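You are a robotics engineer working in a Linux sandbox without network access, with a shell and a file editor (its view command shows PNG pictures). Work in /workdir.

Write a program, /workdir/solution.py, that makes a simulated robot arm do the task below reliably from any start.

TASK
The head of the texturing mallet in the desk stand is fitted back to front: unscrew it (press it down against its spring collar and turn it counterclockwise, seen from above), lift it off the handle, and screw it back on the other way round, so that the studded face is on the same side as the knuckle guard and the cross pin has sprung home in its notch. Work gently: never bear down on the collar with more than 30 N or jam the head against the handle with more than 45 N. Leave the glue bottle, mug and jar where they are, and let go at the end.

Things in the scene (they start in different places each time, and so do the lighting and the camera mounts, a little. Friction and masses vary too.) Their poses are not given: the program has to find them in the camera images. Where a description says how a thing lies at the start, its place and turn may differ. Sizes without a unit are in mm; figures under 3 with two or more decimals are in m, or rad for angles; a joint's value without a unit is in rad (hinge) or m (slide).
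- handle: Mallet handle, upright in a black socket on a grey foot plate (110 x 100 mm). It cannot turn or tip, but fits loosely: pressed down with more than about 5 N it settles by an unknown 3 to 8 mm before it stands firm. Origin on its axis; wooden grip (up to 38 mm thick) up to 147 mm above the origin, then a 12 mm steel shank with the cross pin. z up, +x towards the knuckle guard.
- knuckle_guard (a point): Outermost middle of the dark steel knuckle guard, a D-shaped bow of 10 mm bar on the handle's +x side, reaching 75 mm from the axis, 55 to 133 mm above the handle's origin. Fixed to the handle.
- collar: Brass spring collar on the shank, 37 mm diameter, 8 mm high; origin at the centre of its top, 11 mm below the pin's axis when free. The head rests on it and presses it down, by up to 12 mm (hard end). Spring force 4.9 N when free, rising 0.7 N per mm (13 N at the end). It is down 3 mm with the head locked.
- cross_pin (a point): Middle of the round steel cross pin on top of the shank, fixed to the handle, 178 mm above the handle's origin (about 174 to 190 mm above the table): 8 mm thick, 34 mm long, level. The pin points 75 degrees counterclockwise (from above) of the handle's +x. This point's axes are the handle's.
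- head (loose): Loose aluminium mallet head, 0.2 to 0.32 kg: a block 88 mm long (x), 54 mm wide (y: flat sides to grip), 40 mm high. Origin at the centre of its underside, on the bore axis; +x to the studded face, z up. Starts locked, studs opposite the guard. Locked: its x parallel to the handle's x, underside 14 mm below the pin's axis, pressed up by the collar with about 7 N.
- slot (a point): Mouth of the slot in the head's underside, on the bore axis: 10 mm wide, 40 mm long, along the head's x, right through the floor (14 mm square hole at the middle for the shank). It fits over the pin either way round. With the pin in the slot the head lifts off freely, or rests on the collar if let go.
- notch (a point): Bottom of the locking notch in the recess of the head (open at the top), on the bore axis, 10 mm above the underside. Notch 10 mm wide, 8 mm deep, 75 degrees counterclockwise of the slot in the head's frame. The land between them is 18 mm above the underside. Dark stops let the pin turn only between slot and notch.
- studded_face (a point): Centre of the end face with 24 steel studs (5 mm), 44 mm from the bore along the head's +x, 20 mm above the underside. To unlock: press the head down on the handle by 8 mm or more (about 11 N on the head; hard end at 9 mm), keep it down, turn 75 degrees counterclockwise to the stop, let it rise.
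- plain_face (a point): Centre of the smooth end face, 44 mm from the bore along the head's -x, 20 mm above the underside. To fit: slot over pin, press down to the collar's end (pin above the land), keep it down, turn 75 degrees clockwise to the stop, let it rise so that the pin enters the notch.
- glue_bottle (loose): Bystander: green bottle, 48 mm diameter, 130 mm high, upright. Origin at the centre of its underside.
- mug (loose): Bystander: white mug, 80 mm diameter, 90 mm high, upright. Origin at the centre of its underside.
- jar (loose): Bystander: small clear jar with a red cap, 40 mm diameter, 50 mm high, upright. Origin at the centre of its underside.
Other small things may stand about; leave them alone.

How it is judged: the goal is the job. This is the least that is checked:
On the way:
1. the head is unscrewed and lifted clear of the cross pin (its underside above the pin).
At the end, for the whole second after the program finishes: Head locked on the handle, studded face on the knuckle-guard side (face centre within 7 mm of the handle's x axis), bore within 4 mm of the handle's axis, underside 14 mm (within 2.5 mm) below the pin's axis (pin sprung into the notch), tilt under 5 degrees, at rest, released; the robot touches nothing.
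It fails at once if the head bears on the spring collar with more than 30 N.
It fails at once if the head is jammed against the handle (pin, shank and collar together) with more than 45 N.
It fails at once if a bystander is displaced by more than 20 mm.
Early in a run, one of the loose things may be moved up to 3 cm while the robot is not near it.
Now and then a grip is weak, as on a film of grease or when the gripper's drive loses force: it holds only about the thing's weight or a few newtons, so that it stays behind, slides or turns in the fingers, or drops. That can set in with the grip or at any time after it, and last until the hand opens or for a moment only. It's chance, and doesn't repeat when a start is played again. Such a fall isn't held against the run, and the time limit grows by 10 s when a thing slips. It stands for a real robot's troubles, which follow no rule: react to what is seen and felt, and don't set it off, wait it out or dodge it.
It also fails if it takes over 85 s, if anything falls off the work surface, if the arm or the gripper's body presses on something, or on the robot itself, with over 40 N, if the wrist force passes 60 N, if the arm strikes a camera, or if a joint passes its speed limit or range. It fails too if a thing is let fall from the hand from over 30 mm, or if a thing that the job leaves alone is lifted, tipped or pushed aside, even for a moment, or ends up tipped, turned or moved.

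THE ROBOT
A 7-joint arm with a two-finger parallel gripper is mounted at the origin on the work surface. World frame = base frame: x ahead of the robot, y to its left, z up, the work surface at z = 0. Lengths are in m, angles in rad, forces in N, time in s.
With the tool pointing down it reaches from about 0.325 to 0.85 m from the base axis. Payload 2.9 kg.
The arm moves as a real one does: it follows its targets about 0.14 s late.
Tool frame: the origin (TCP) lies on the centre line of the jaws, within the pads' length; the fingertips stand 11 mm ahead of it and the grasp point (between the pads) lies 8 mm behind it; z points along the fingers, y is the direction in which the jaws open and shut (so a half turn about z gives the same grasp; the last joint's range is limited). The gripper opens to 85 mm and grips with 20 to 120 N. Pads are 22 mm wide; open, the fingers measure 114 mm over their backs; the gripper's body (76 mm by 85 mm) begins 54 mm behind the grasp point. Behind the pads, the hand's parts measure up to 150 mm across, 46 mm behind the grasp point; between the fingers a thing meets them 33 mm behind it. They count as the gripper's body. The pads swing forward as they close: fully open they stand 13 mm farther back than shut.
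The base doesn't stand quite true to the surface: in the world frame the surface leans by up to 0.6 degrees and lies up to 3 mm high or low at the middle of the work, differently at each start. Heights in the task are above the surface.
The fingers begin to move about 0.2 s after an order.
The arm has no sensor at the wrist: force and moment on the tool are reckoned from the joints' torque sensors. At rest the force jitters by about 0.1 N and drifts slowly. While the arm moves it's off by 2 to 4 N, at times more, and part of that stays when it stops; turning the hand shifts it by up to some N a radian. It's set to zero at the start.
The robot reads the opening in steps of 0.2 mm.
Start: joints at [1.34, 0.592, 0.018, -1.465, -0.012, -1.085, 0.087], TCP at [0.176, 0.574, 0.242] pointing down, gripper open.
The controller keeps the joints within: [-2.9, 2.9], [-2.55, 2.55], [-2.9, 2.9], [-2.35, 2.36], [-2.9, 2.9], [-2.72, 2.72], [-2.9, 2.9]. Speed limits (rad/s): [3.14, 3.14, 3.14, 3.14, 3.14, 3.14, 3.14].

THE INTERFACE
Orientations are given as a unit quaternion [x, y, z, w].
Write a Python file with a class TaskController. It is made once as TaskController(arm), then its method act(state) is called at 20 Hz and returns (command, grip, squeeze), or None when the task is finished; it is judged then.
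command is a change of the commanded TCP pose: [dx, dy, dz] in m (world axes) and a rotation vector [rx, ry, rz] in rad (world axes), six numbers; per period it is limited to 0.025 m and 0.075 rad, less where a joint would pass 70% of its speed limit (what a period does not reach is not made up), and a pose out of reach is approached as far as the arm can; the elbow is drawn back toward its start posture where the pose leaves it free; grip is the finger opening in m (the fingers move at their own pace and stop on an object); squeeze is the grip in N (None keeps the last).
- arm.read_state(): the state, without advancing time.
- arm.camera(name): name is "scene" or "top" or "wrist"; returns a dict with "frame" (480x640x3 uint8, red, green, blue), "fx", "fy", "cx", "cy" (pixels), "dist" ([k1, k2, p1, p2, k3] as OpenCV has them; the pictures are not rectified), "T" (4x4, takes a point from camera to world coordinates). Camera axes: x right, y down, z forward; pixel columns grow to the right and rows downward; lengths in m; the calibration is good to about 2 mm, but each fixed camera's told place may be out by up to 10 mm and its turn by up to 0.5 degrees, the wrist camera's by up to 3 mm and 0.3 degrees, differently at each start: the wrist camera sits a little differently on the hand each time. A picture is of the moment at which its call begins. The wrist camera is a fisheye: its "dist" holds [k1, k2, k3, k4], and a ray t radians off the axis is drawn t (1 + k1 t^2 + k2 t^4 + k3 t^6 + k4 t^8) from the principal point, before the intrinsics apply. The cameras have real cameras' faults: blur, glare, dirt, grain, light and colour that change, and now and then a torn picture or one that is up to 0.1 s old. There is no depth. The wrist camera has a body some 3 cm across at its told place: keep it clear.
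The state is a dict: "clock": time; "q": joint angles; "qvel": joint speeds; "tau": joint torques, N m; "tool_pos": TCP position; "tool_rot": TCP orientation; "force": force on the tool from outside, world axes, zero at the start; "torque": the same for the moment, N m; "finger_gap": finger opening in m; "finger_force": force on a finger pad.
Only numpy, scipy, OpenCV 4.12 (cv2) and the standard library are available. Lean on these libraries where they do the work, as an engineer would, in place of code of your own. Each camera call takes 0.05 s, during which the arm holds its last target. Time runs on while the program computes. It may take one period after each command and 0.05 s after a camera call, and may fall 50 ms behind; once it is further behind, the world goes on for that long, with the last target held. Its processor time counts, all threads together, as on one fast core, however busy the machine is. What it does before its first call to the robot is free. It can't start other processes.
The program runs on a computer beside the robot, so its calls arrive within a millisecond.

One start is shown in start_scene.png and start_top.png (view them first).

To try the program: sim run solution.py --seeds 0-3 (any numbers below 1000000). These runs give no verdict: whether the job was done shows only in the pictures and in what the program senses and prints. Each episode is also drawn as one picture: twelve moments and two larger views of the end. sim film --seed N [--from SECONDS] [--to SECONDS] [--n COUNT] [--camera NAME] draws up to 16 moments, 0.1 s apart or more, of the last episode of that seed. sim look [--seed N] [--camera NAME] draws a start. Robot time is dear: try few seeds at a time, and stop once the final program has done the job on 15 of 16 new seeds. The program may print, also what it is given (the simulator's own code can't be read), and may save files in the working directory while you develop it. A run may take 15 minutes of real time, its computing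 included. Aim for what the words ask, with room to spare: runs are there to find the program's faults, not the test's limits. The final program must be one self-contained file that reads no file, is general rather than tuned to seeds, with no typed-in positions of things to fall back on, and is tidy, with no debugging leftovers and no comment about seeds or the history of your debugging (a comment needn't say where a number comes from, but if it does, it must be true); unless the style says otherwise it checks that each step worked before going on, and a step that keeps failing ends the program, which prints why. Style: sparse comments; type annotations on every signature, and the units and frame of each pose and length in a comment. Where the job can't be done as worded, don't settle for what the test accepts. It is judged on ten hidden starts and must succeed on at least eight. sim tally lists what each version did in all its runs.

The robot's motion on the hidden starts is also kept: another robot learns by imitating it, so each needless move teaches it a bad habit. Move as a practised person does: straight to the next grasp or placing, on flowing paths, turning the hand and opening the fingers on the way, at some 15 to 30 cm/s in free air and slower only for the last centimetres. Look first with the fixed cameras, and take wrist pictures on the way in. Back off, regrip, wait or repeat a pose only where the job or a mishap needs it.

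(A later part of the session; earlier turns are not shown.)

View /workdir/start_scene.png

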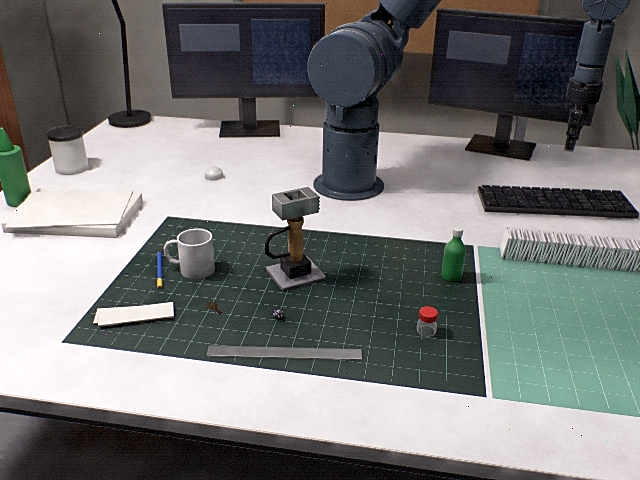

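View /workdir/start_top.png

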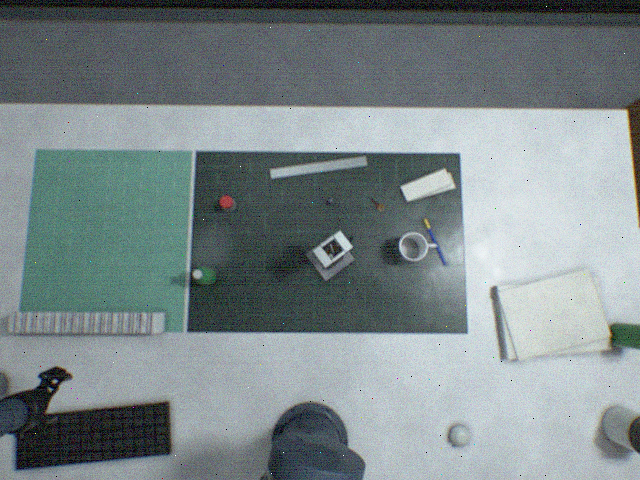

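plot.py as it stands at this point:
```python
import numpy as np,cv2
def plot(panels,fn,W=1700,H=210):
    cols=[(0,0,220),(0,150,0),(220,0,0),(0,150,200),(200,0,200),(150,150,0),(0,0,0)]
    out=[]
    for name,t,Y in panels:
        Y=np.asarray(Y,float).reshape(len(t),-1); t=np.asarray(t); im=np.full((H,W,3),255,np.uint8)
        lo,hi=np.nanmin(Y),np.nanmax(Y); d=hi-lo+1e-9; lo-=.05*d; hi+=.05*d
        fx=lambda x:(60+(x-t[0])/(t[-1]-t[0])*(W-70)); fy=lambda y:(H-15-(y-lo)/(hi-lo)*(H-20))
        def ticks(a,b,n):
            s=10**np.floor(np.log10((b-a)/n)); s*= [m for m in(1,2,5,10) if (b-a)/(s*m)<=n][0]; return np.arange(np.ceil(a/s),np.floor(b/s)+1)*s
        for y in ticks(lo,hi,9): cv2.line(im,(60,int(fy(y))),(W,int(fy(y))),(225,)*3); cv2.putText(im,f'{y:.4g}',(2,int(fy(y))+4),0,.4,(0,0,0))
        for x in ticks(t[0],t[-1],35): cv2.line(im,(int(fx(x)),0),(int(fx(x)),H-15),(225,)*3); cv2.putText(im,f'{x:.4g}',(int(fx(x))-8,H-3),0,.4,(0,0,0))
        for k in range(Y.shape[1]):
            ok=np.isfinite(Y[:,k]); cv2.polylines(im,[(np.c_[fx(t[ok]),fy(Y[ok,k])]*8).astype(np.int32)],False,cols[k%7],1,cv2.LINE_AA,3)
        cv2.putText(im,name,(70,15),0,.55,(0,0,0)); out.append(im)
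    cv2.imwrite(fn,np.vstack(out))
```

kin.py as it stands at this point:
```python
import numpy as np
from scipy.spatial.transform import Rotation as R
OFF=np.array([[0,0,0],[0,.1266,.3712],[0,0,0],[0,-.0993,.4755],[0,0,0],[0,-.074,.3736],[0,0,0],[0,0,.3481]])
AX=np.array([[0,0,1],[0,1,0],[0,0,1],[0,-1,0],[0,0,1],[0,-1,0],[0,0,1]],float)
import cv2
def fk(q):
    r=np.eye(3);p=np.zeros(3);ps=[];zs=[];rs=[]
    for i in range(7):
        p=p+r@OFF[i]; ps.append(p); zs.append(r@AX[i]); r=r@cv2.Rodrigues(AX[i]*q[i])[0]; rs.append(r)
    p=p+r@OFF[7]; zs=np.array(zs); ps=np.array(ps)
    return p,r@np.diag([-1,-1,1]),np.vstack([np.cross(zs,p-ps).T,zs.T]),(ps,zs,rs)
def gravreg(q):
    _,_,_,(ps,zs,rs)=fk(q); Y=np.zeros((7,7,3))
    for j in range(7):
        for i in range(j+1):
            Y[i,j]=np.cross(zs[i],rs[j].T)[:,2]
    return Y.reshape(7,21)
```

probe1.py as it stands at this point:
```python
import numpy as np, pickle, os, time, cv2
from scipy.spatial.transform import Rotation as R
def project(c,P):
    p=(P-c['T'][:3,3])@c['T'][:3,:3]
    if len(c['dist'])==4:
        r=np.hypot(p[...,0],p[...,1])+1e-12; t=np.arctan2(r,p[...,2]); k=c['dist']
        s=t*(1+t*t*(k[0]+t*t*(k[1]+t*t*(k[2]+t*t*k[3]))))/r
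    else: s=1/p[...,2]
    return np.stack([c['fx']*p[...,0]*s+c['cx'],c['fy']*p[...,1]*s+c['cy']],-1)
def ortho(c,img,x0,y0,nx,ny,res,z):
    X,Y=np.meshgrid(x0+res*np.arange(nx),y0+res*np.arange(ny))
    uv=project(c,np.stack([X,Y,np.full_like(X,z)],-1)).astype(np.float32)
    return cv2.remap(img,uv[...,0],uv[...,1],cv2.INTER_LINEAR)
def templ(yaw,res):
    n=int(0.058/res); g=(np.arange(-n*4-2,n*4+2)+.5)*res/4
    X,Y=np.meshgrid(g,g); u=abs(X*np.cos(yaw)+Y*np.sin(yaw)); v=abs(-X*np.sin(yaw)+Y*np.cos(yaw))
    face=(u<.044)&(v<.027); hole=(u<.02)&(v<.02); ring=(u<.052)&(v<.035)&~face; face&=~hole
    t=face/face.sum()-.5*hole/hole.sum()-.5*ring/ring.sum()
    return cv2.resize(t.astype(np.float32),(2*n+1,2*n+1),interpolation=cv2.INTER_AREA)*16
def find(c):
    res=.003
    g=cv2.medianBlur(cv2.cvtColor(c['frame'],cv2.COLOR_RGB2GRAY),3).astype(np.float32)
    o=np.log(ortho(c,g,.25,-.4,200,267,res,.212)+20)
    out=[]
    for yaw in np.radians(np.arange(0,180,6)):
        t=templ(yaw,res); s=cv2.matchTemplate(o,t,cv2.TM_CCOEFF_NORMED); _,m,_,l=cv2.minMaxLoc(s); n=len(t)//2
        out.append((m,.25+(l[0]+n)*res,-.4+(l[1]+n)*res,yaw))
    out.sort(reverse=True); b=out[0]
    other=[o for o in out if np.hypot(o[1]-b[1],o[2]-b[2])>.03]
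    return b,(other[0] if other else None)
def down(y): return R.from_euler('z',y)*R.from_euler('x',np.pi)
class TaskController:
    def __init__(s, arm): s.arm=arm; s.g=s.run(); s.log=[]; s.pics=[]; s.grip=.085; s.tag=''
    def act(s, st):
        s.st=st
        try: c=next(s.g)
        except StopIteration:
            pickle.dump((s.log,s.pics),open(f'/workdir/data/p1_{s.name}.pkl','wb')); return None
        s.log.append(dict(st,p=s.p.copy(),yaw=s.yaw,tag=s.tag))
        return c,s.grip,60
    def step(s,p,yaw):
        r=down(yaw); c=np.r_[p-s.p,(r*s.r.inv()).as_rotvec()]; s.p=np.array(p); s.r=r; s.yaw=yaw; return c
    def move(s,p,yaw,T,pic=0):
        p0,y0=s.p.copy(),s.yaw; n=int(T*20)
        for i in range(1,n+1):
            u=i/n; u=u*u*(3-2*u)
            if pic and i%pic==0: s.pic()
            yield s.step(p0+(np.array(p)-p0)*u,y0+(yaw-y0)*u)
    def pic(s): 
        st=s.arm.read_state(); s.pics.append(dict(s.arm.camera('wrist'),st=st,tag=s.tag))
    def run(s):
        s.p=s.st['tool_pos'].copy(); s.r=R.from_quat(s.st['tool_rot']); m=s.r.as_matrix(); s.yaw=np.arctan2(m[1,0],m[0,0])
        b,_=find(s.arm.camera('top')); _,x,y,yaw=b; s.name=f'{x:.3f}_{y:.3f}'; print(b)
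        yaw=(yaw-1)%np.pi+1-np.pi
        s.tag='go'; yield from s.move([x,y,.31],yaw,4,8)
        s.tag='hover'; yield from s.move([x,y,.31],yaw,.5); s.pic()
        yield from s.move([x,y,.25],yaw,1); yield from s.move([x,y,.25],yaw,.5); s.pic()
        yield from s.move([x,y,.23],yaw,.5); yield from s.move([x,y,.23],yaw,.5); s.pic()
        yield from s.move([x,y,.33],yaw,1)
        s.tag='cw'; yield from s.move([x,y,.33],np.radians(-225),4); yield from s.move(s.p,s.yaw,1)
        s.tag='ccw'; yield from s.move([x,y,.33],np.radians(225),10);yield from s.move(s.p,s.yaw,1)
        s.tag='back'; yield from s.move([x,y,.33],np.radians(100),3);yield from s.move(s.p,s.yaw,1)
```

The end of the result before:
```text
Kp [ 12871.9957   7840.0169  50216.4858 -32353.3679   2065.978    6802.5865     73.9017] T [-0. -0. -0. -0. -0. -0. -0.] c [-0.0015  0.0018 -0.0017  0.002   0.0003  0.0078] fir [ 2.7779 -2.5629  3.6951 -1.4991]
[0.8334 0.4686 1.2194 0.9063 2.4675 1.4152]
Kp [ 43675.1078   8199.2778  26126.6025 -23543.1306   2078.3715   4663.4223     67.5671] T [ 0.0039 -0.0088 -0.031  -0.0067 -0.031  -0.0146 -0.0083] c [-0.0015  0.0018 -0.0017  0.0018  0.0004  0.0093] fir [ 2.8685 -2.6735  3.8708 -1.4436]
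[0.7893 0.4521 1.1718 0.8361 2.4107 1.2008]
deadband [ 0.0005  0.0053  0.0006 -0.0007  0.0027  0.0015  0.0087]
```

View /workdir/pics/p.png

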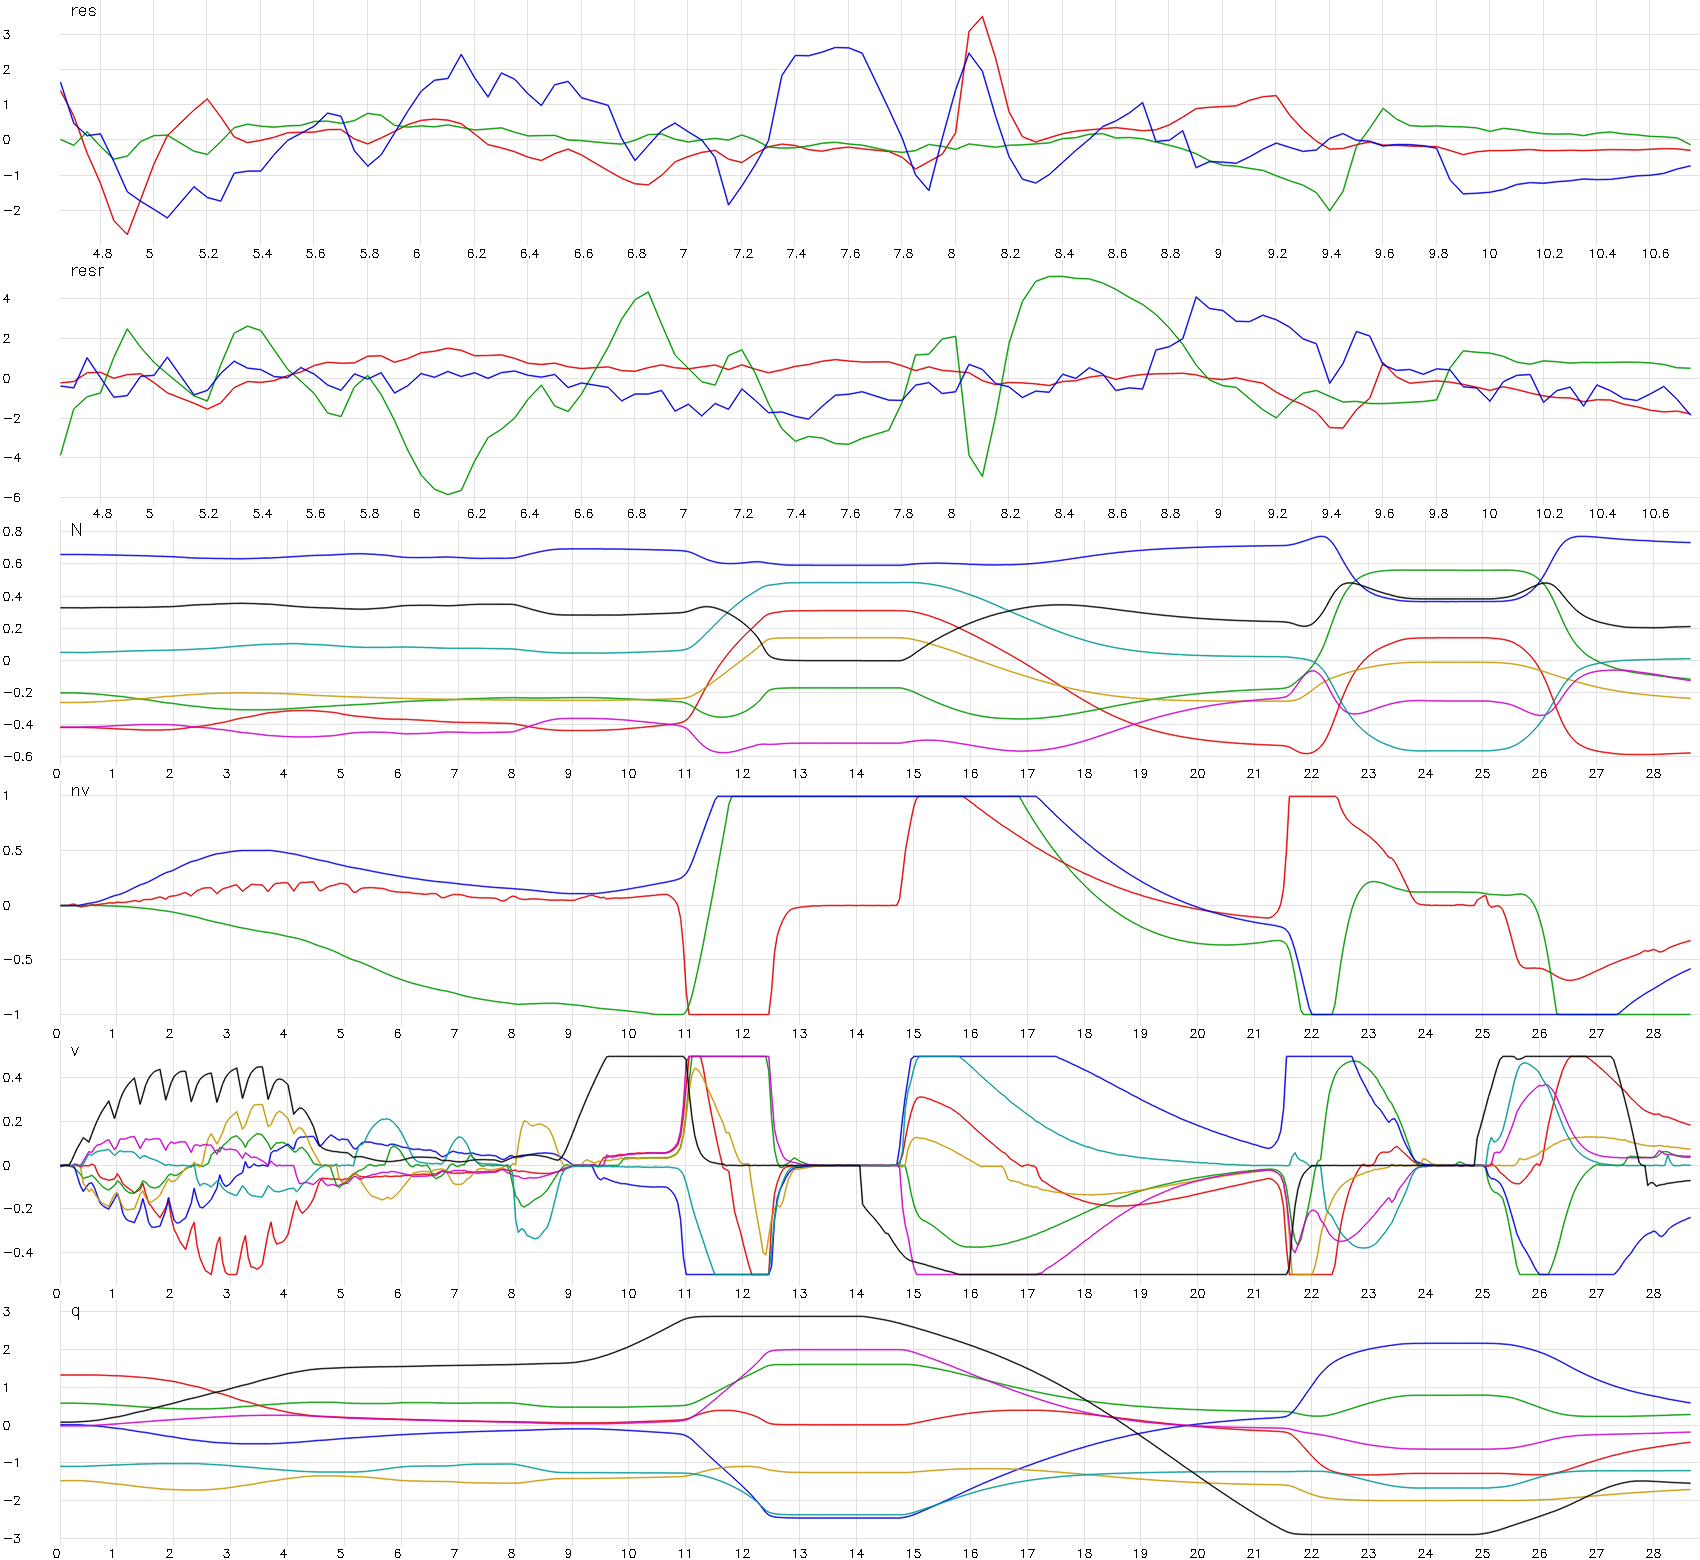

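```bash
cd /workdir; cat > a5.py <<'E'
import pickle,glob,numpy as np,cv2
from plot import plot
from kin import *
from scipy.optimize import least_squares
np.set_printoptions(precision=4,suppress=True,linewidth=200)
log,pics=pickle.load(open(glob.glob('data/p1_*')[0],'rb'))
A=lambda k:np.array([l[k] for l in log])
q=A('q');P=A('tool_pos');t=A('clock');v=A('qvel');tau=A('tau');pc=A('p');yaw=A('yaw');Q=R.from_quat(A('tool_rot'))
th=np.load('data/th.npy'); g=np.array([gravreg(x) for x in q])@th[:21]+th[21:].reshape(7,4)[:,3]
J=np.array([fk(x)[2] for x in q]); f=tau-g
N=np.array([np.linalg.svd(j)[2][-1] for j in J]); N*=np.sign(N[:,2:3])
q0=np.array([1.34,0.592,0.018,-1.465,-0.012,-1.085,0.087])
m=((t>5.5)&(t<10.5))|((t>16.5)&(t<21))|(t>27)
X=N*(q0-q); y=(N*v).sum(1); s=np.linalg.lstsq(X[m],y[m],rcond=None)[0]; print(s,(y-X@s)[m].std())
Rc=R.from_euler('z',yaw[:,None])*R.from_euler('x',np.pi)
n=np.searchsorted(t,10.7)
dc=np.c_[np.diff(np.r_[P[:1],pc],axis=0),(Rc*R.concatenate([Q[:1],Rc[:-1]]).inv()).as_rotvec()]
def ik(w,qs):
    qc=qs.copy();out=[];p,r,_,_=fk(qc)
    for k in range(n):
        p=p+dc[k,:3]; r=cv2.Rodrigues(dc[k,3:])[0]@r
        for it in range(3):
            a,b,j,_=fk(qc); e=np.r_[p-a,cv2.Rodrigues(r@b.T)[0].ravel()]; Ji=np.linalg.pinv(j)
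            qc=qc+Ji@e+(it==0)*(np.eye(7)-Ji@j)@(w*(q0-qc))*.05
        out.append(qc)
    return np.array(out)
def lagged(qc,T):
    return np.array([np.interp(t[:n]-T,t[:n],qc[:,i]) for i in range(7)]).T
def res(x):
    qc=ik(np.r_[0,x[:5],0],q[0]); e=lagged(qc,x[5])-q[:n]; e=(e*N[:n]).sum(1); return e
r=least_squares(res,[.7]*5+[.14],diff_step=1e-3,max_nfev=12); print(r.x,r.fun.std())
r2=least_squares(lambda x:res(np.r_[[x[0]]*5,x[1]]),[.7,.14],diff_step=1e-3,max_nfev=12); print(r2.x,r2.fun.std())
qc=ik(np.r_[0,r.x[:5],0],q[0]); e=lagged(qc,.15)-q[:n]
Fc=th[21:].reshape(7,4)[:,0]
plot([(f'j{i+1} e mrad, f/Fc*5, v*30',t[:n],np.c_[e[:,i]*1e3,f[:n,i]/Fc[i]*5,np.clip(v[:n,i]*30,-8,8)]) for i in range(7)],'pics/p.png',H=230)
E
python3 a5.py
```

View /workdir/pics/p.png

```text
[-0.0803  1.9721  0.6641  1.2305 -0.4122  0.4808  0.0036] 0.00861360494421662
[-0.4647  0.5082  1.4669  0.5634 -2.6428  0.1668] 0.0026054269767621296
[0.4952 0.1437] 0.00837204486405391
```

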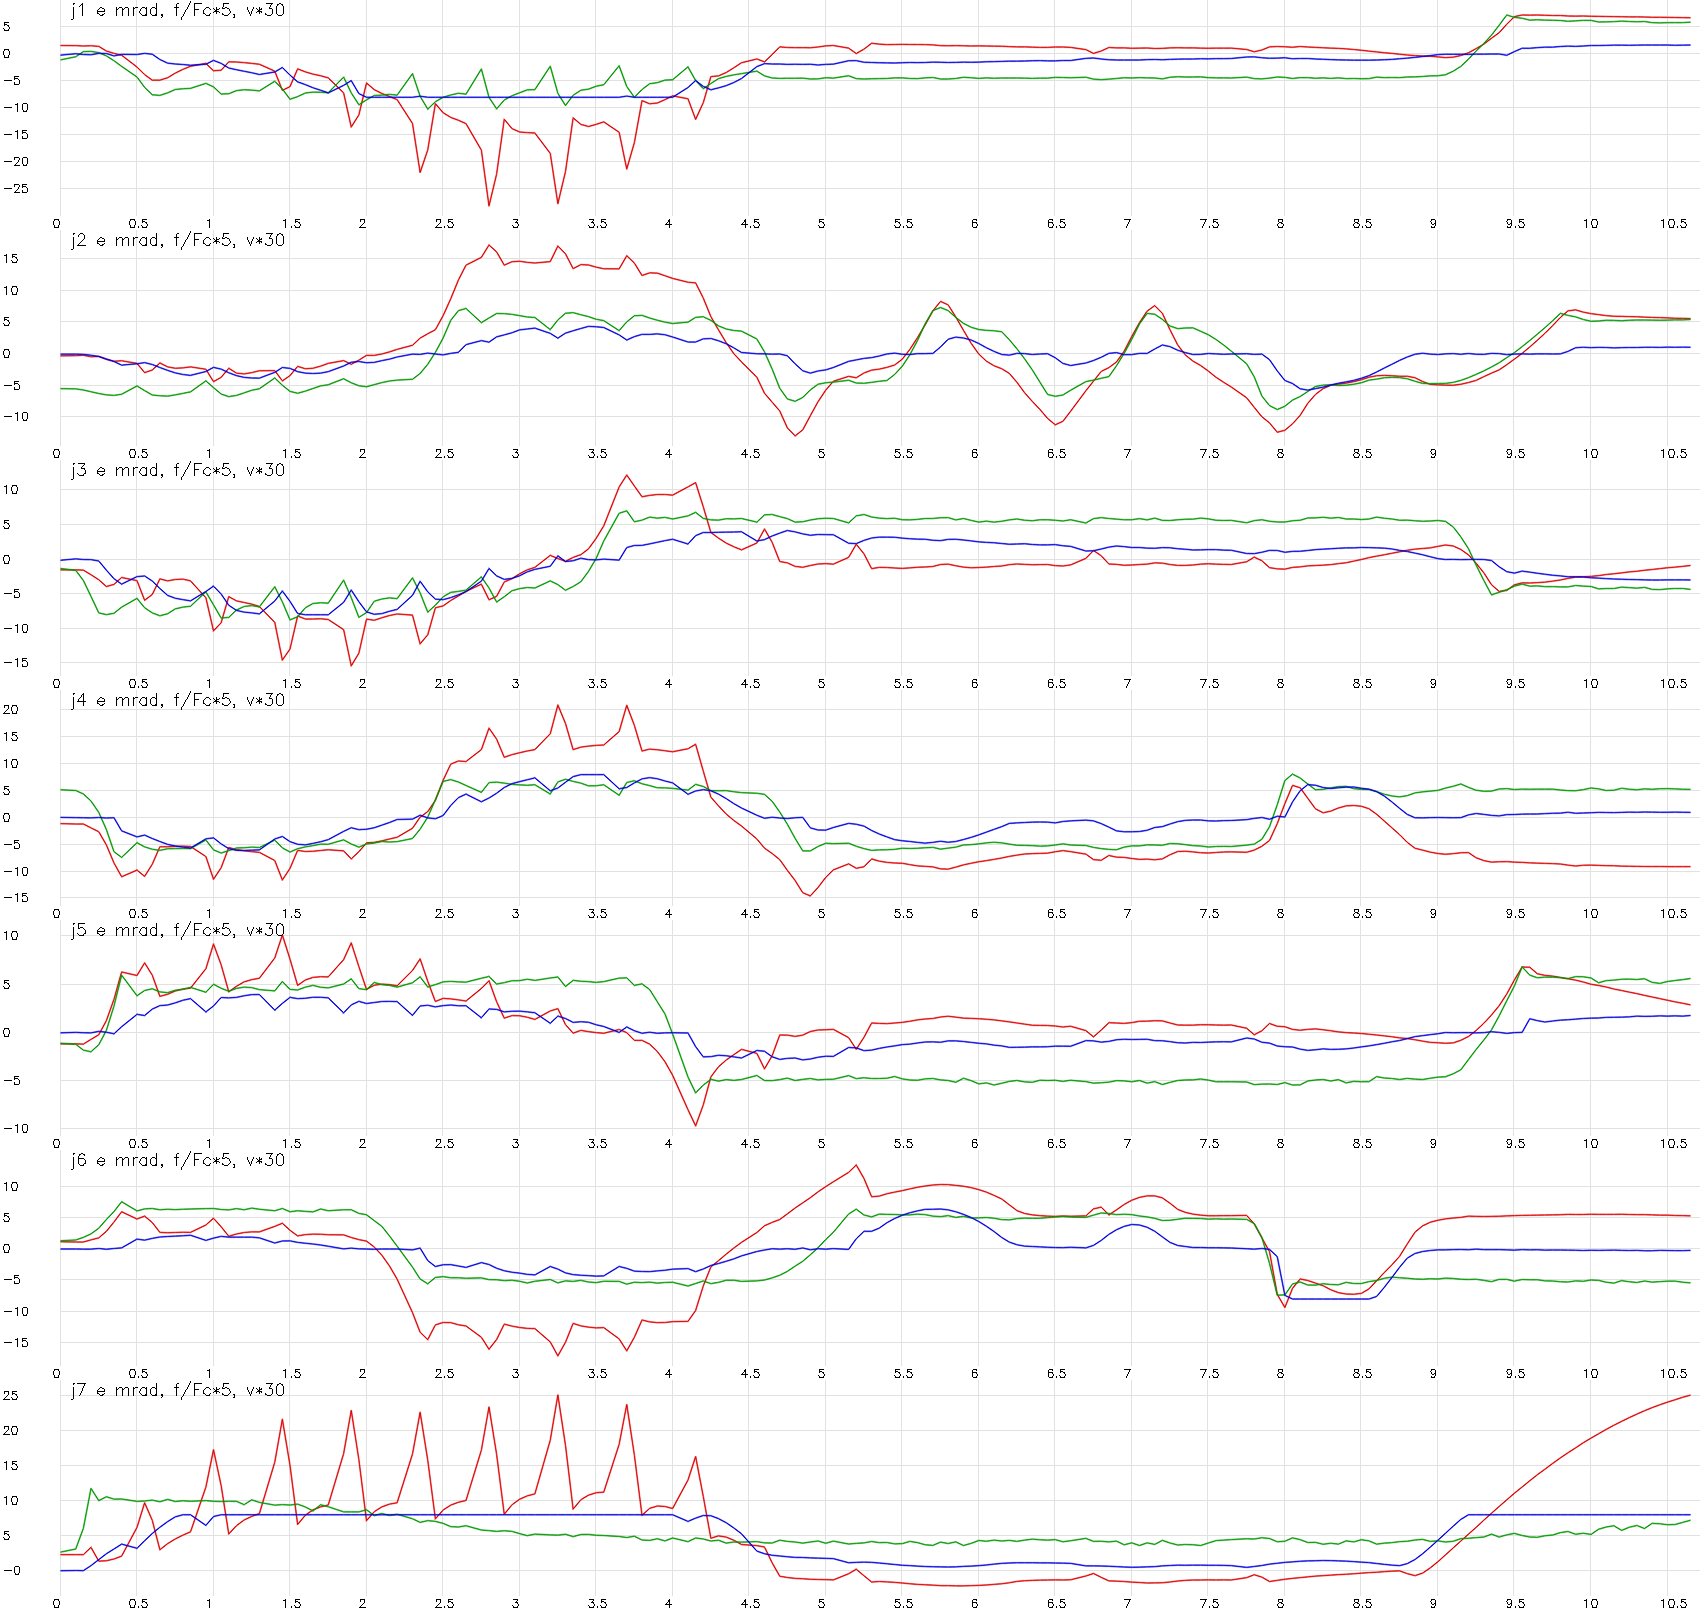

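```bash
cd /workdir; python3 - <<'E'
s=open('probe1.py').read()
s=s[:s.index("        b,_=find(s.arm")].replace("p1_{s.name}","p2")
s+='''        P=np.array([.53,.05,.29]); y=np.radians(80); r=np.radians
        def hold(T): yield from s.move(s.p,s.yaw,T)
        def ramp(dp,dy,T):
            n=int(round(T*20))
            for i in range(n): yield s.step(s.p+np.array(dp)/n,s.yaw+dy/n)
        s.tag='go'; yield from hold(.5); yield from s.move(P,y,2.6); yield from hold(9)
        s.tag='steps'
        for d in (-2,-2,-2,-4,2,2,2,4):
            yield s.step(s.p+[0,0,d*1e-3],s.yaw); yield from hold(.9)
        s.tag='ramps'
        for d,T in ((-.015,1.5),(.015,1.5),(-.03,.75),(.03,.75)):
            yield from ramp([0,0,d],0,T); yield from hold(.7)
        for d,T in ((-.01,1),(.01,1)):
            yield from ramp([0,d,0],0,T); yield from hold(.7)
        s.tag='turns'
        for d,T in ((-.4,2),(.4,2),(-.8,2),(.8,2),(-1.3,1.6),(1.3,1.6)):
            yield from ramp([0,0,0],d,T); yield from hold(1.2)
'''
open('probe2.py','w').write(s)
E
sim run probe2.py --seeds 1; cat > a6.py <<'E'
import pickle,glob,numpy as np,cv2,sys
from plot import plot
from kin import *
log,pics=pickle.load(open('data/p2.pkl','rb'))
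A=lambda k:np.array([l[k] for l in log])
q=A('q');P=A('tool_pos');t=A('clock');v=A('qvel');tau=A('tau');pc=A('p');yaw=A('yaw');Q=R.from_quat(A('tool_rot'))
th=np.load('data/th.npy'); g=np.array([gravreg(x) for x in q])@th[:21]+th[21:].reshape(7,4)[:,3]; f=(tau-g)/th[21:].reshape(7,4)[:,0]
for fn,a,b in (('p',9,33),('p2',32,60)):
    m=(t>a)&(t<b); k=np.where(m)[0]
    plot([('z',t[m],np.c_[P[m,2],pc[m,2]]*1e3),('dp',t[m],(P[k]-pc[k-4])*1e3),('tilt',t[m],np.degrees(Q[m].as_matrix()[:,:2,2])),('f246',t[m],f[m][:,1:6:2]),('v246',t[m],v[m][:,1:6:2]),('f135',t[m],f[m][:,0:6:2]),('v1357',t[m],v[m][:,0:7:2]*[1,1,1,.2]),('F',t[m],A('force')[m])],f'pics/{fn}.png',W=1900)
E
python3 a6.py
```

View /workdir/pics/p.png

View /workdir/pics/p2.png

```text
seed 1: ran (50.1 s)
  peaks (forces smoothed over 0.04 s; joint_speed as a share of its limit): {'wrist_N': 1.28, 'joint_speed': 0.28}
seed 1 drawn, picture: /workdir/pics/film_10_1.png
1 run
```

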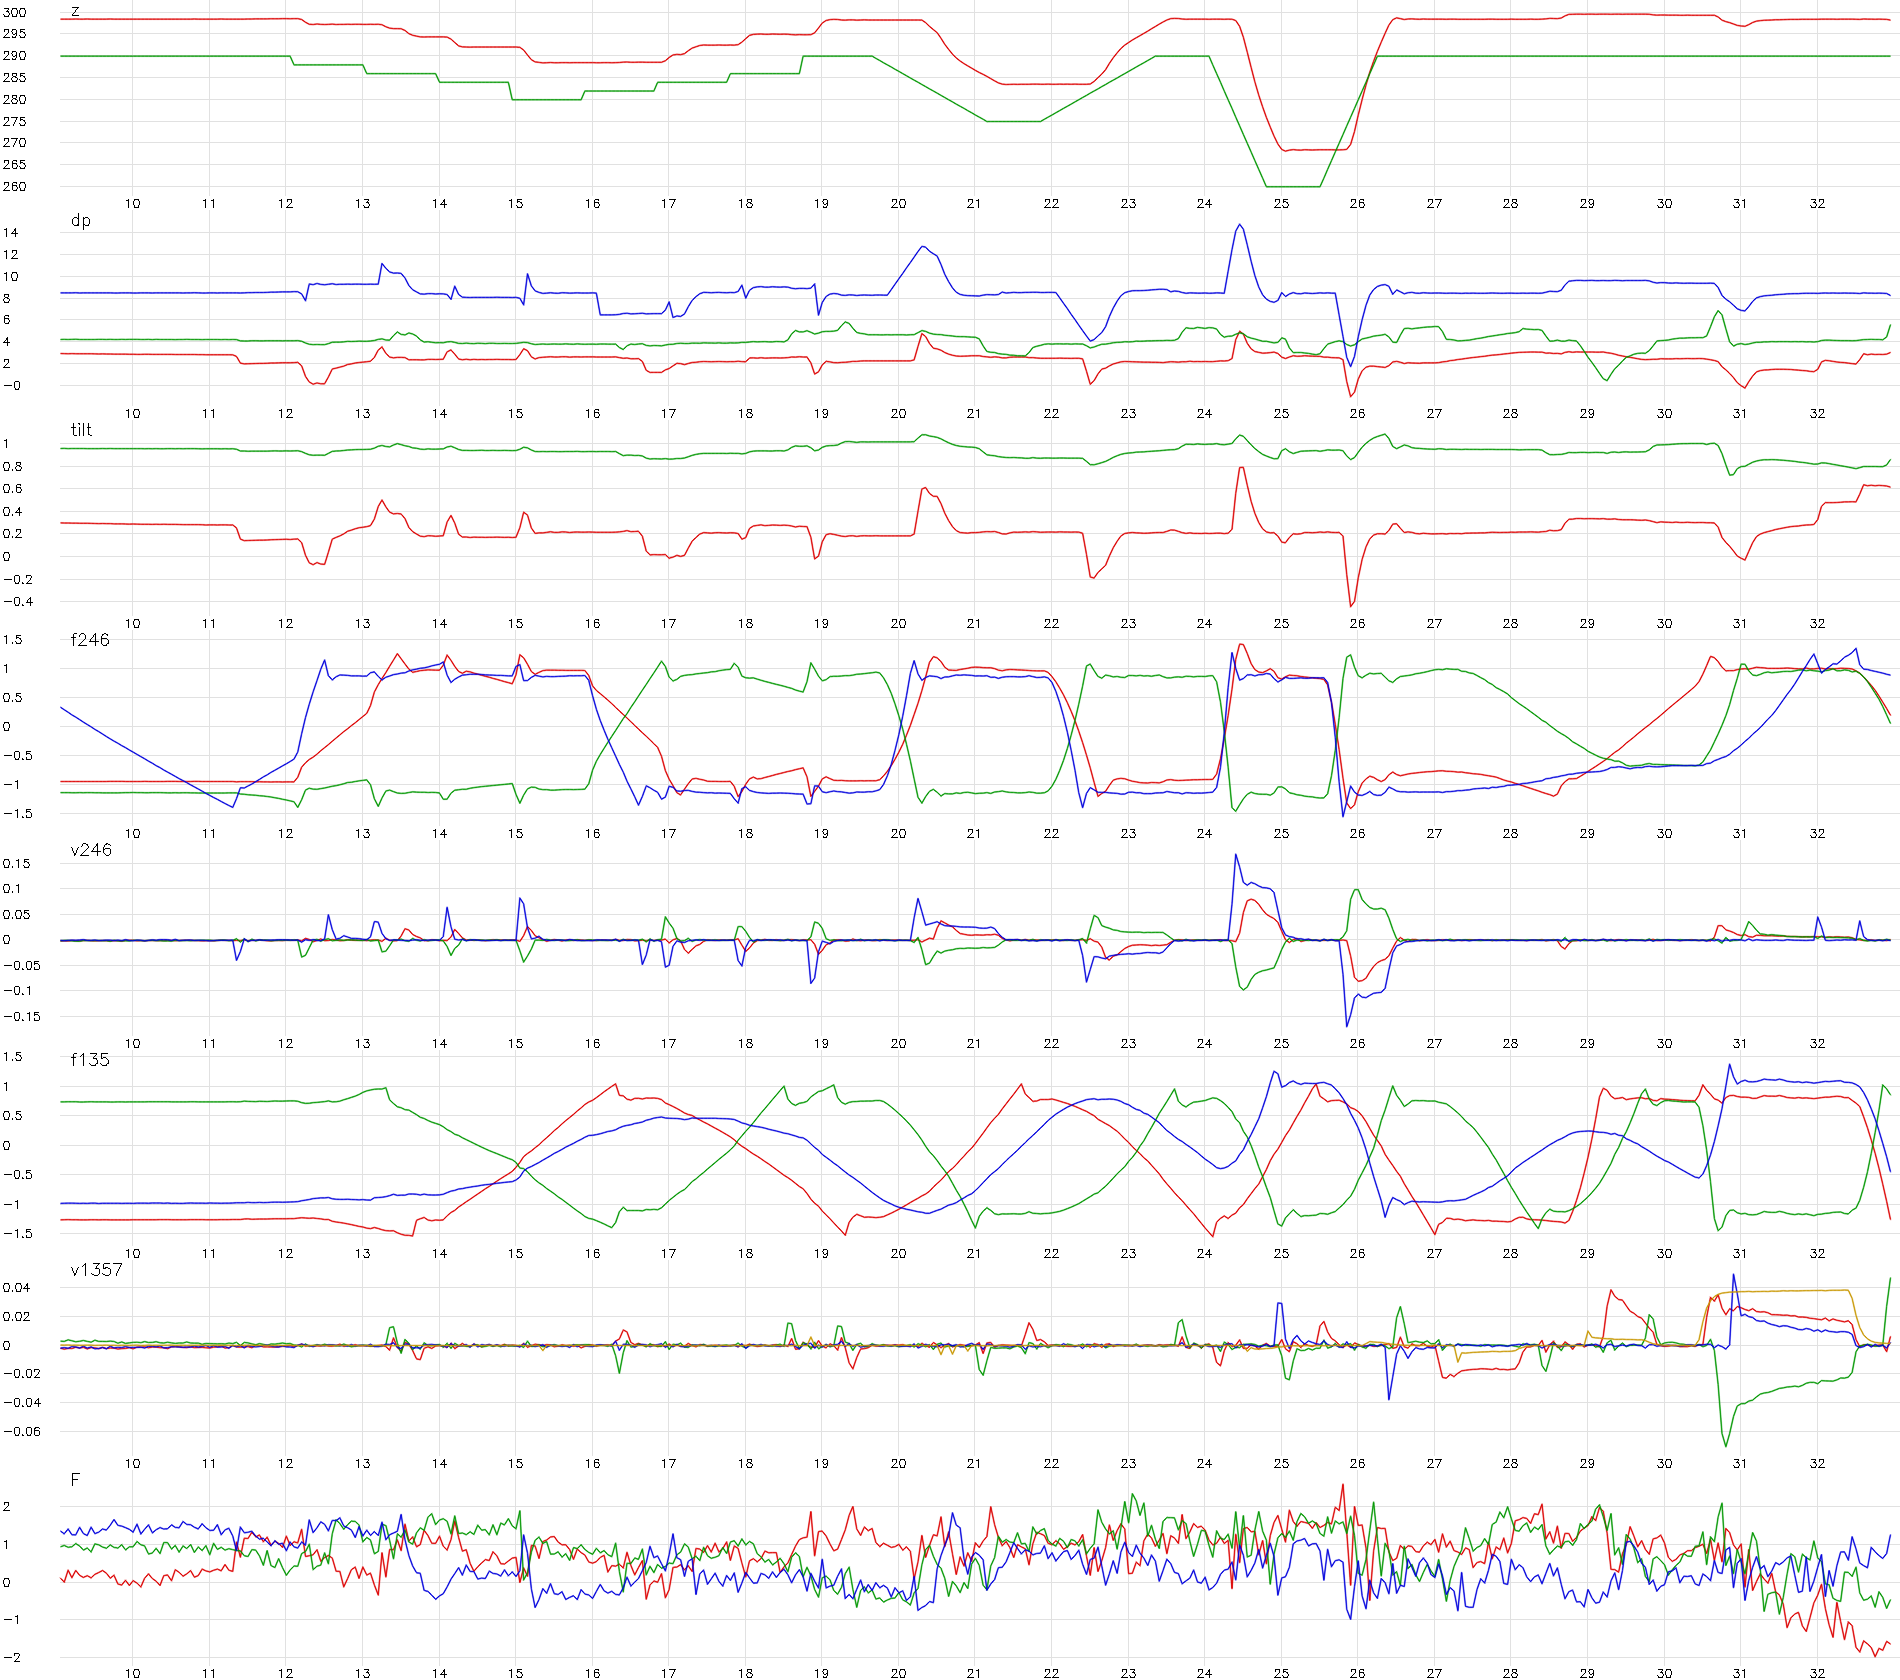

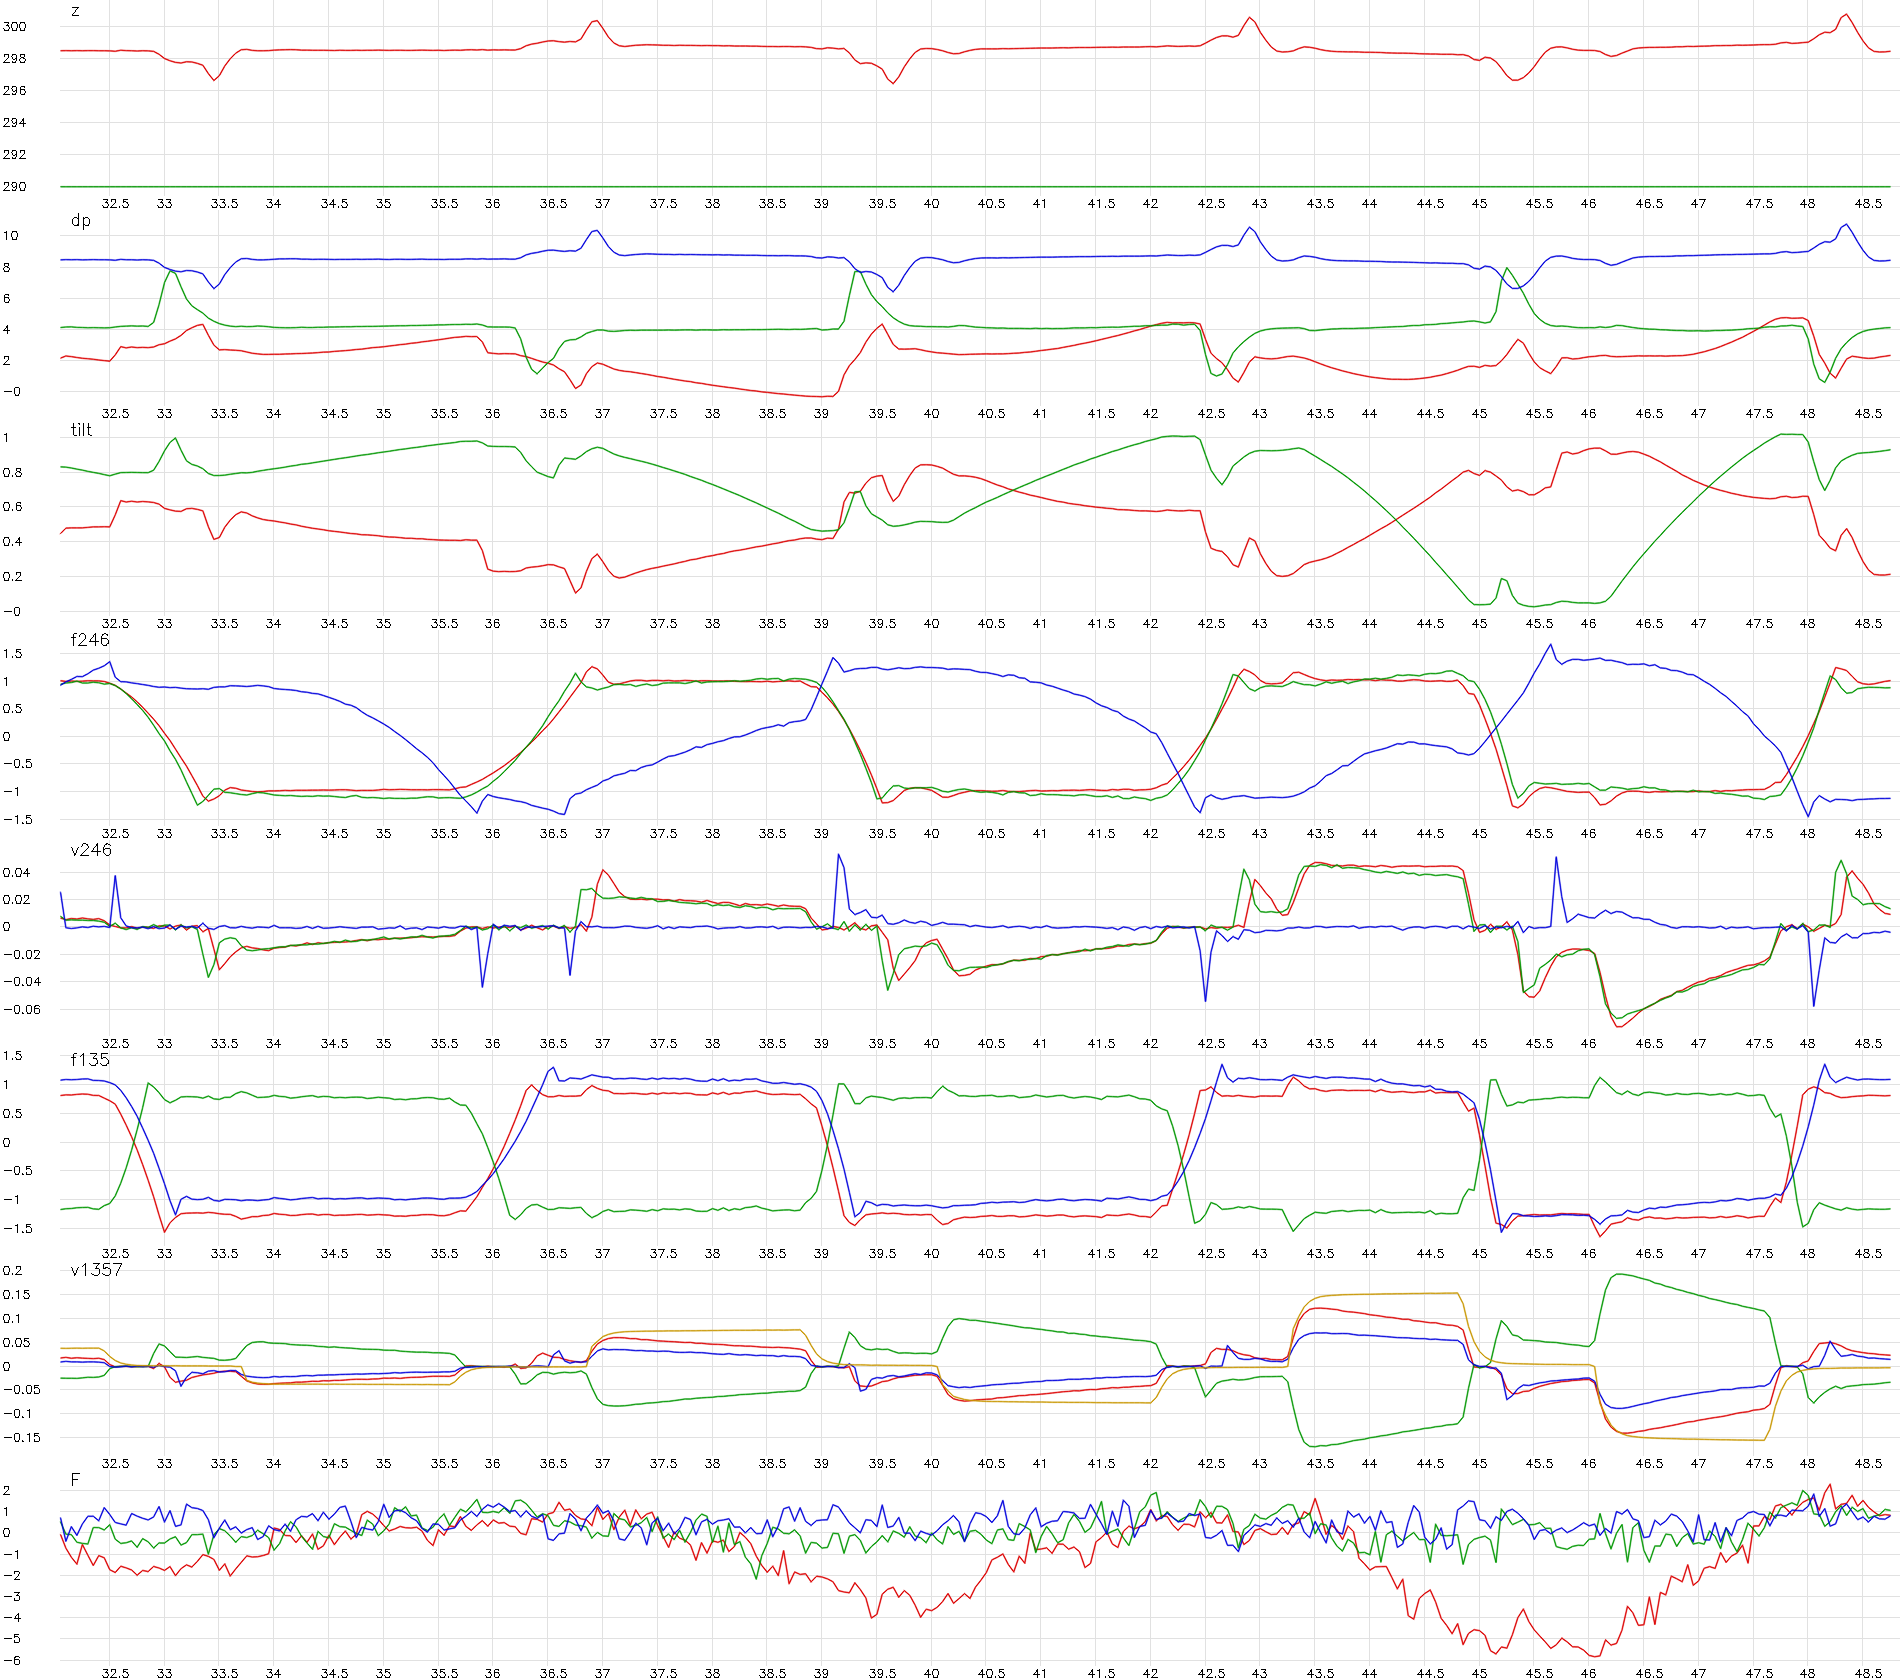

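```bash
cd /workdir; cat > a7.py <<'E'
import pickle,glob,numpy as np,cv2,sys
from plot import plot
from kin import *
np.set_printoptions(precision=4,suppress=True,linewidth=200)
for k in range(8):
    s=pickle.load(open(f'data/start{k}.pkl','rb'))['st']; print(s['q']-np.array([1.34,0.592,0.018,-1.465,-0.012,-1.085,0.087]),s['tau'],s['tool_pos'])
log,pics=pickle.load(open('data/p2.pkl','rb'))
A=lambda k:np.array([l[k] for l in log])
q=A('q');P=A('tool_pos');t=A('clock');v=A('qvel');tau=A('tau');pc=A('p');yaw=A('yaw');Q=R.from_quat(A('tool_rot'))
th=np.load('data/th.npy'); g=np.array([gravreg(x) for x in q])@th[:21]+th[21:].reshape(7,4)[:,3]; f=(tau-g)/th[21:].reshape(7,4)[:,0]
print(q[0],P[0])
m=(t>-1)&(t<7); k=np.where(m)[0]
plot([('z',t[m],np.c_[P[m,2],pc[m,2]]*1e3),('dp',t[m],(P[k]-.5*(pc[np.maximum(k-4,0)]+pc[np.maximum(k-3,0)]))*1e3),('tilt',t[m],np.degrees(Q[m].as_matrix()[:,:2,2])),('f246',t[m],f[m][:,1:6:2]),('v246',t[m],v[m][:,1:6:2]),('f135',t[m],f[m][:,0:6:2]),('v1357',t[m],v[m][:,0:7:2])],f'pics/p.png',W=1400,H=180)
E
python3 a7.py
```

View /workdir/pics/p.png

```text
[-0.0006  0.01    0.0019  0.0004  0.0015  0.0001  0.0002] [  0.8748 -82.6381  -7.0187  39.1412  -1.7459  -0.0408   0.012 ] [0.1747 0.5729 0.2361]
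[-0.0004  0.      0.002  -0.0001  0.0015  0.0001  0.0002] [  -0.2716 -127.1056   -7.1019   39.7473   -1.7881   -0.0184    0.01  ] [0.1748 0.5739 0.2419]
[-0.0004  0.      0.002  -0.0063  0.0015  0.0002  0.0002] [  -0.0797 -127.1968   -7.1957   22.5001   -1.7728   -0.0435   -0.0017] [0.1741 0.5708 0.2399]
[-0.0003  0.0102  0.0021 -0.0065  0.0016  0.0001  0.0002] [ -0.7556 -81.9909  -7.4136  22.4879  -1.7888  -0.0434   0.0098] [0.1736 0.5694 0.2338]
[-0.0003  0.      0.002  -0.0063  0.0015  0.0001  0.0002] [  -0.8807 -126.4227   -7.1277   22.6519   -1.804     0.0036   -0.0043] [0.174  0.5708 0.2399]
[-0.0003  0.      0.002  -0.0063  0.0015  0.0001  0.0002] [  -0.9685 -126.6449   -7.2094   22.6052   -1.814    -0.0154    0.0023] [0.174  0.5708 0.2399]
[-0.0004  0.0102  0.0021 -0.0065  0.0015  0.0001  0.0002] [ -0.2383 -82.8071  -7.259   22.2983  -1.7747  -0.0844   0.0144] [0.1737 0.5694 0.2337]
[-0.0005  0.      0.0019 -0.0001  0.0015  0.0001  0.0002] [   0.2213 -127.3854   -7.0415   39.6979   -1.7756   -0.0415    0.0108] [0.1749 0.5739 0.2419]
[ 1.3397  0.6022  0.0201 -1.4715 -0.0104 -1.0849  0.0872] [0.1736 0.5694 0.2338]
```

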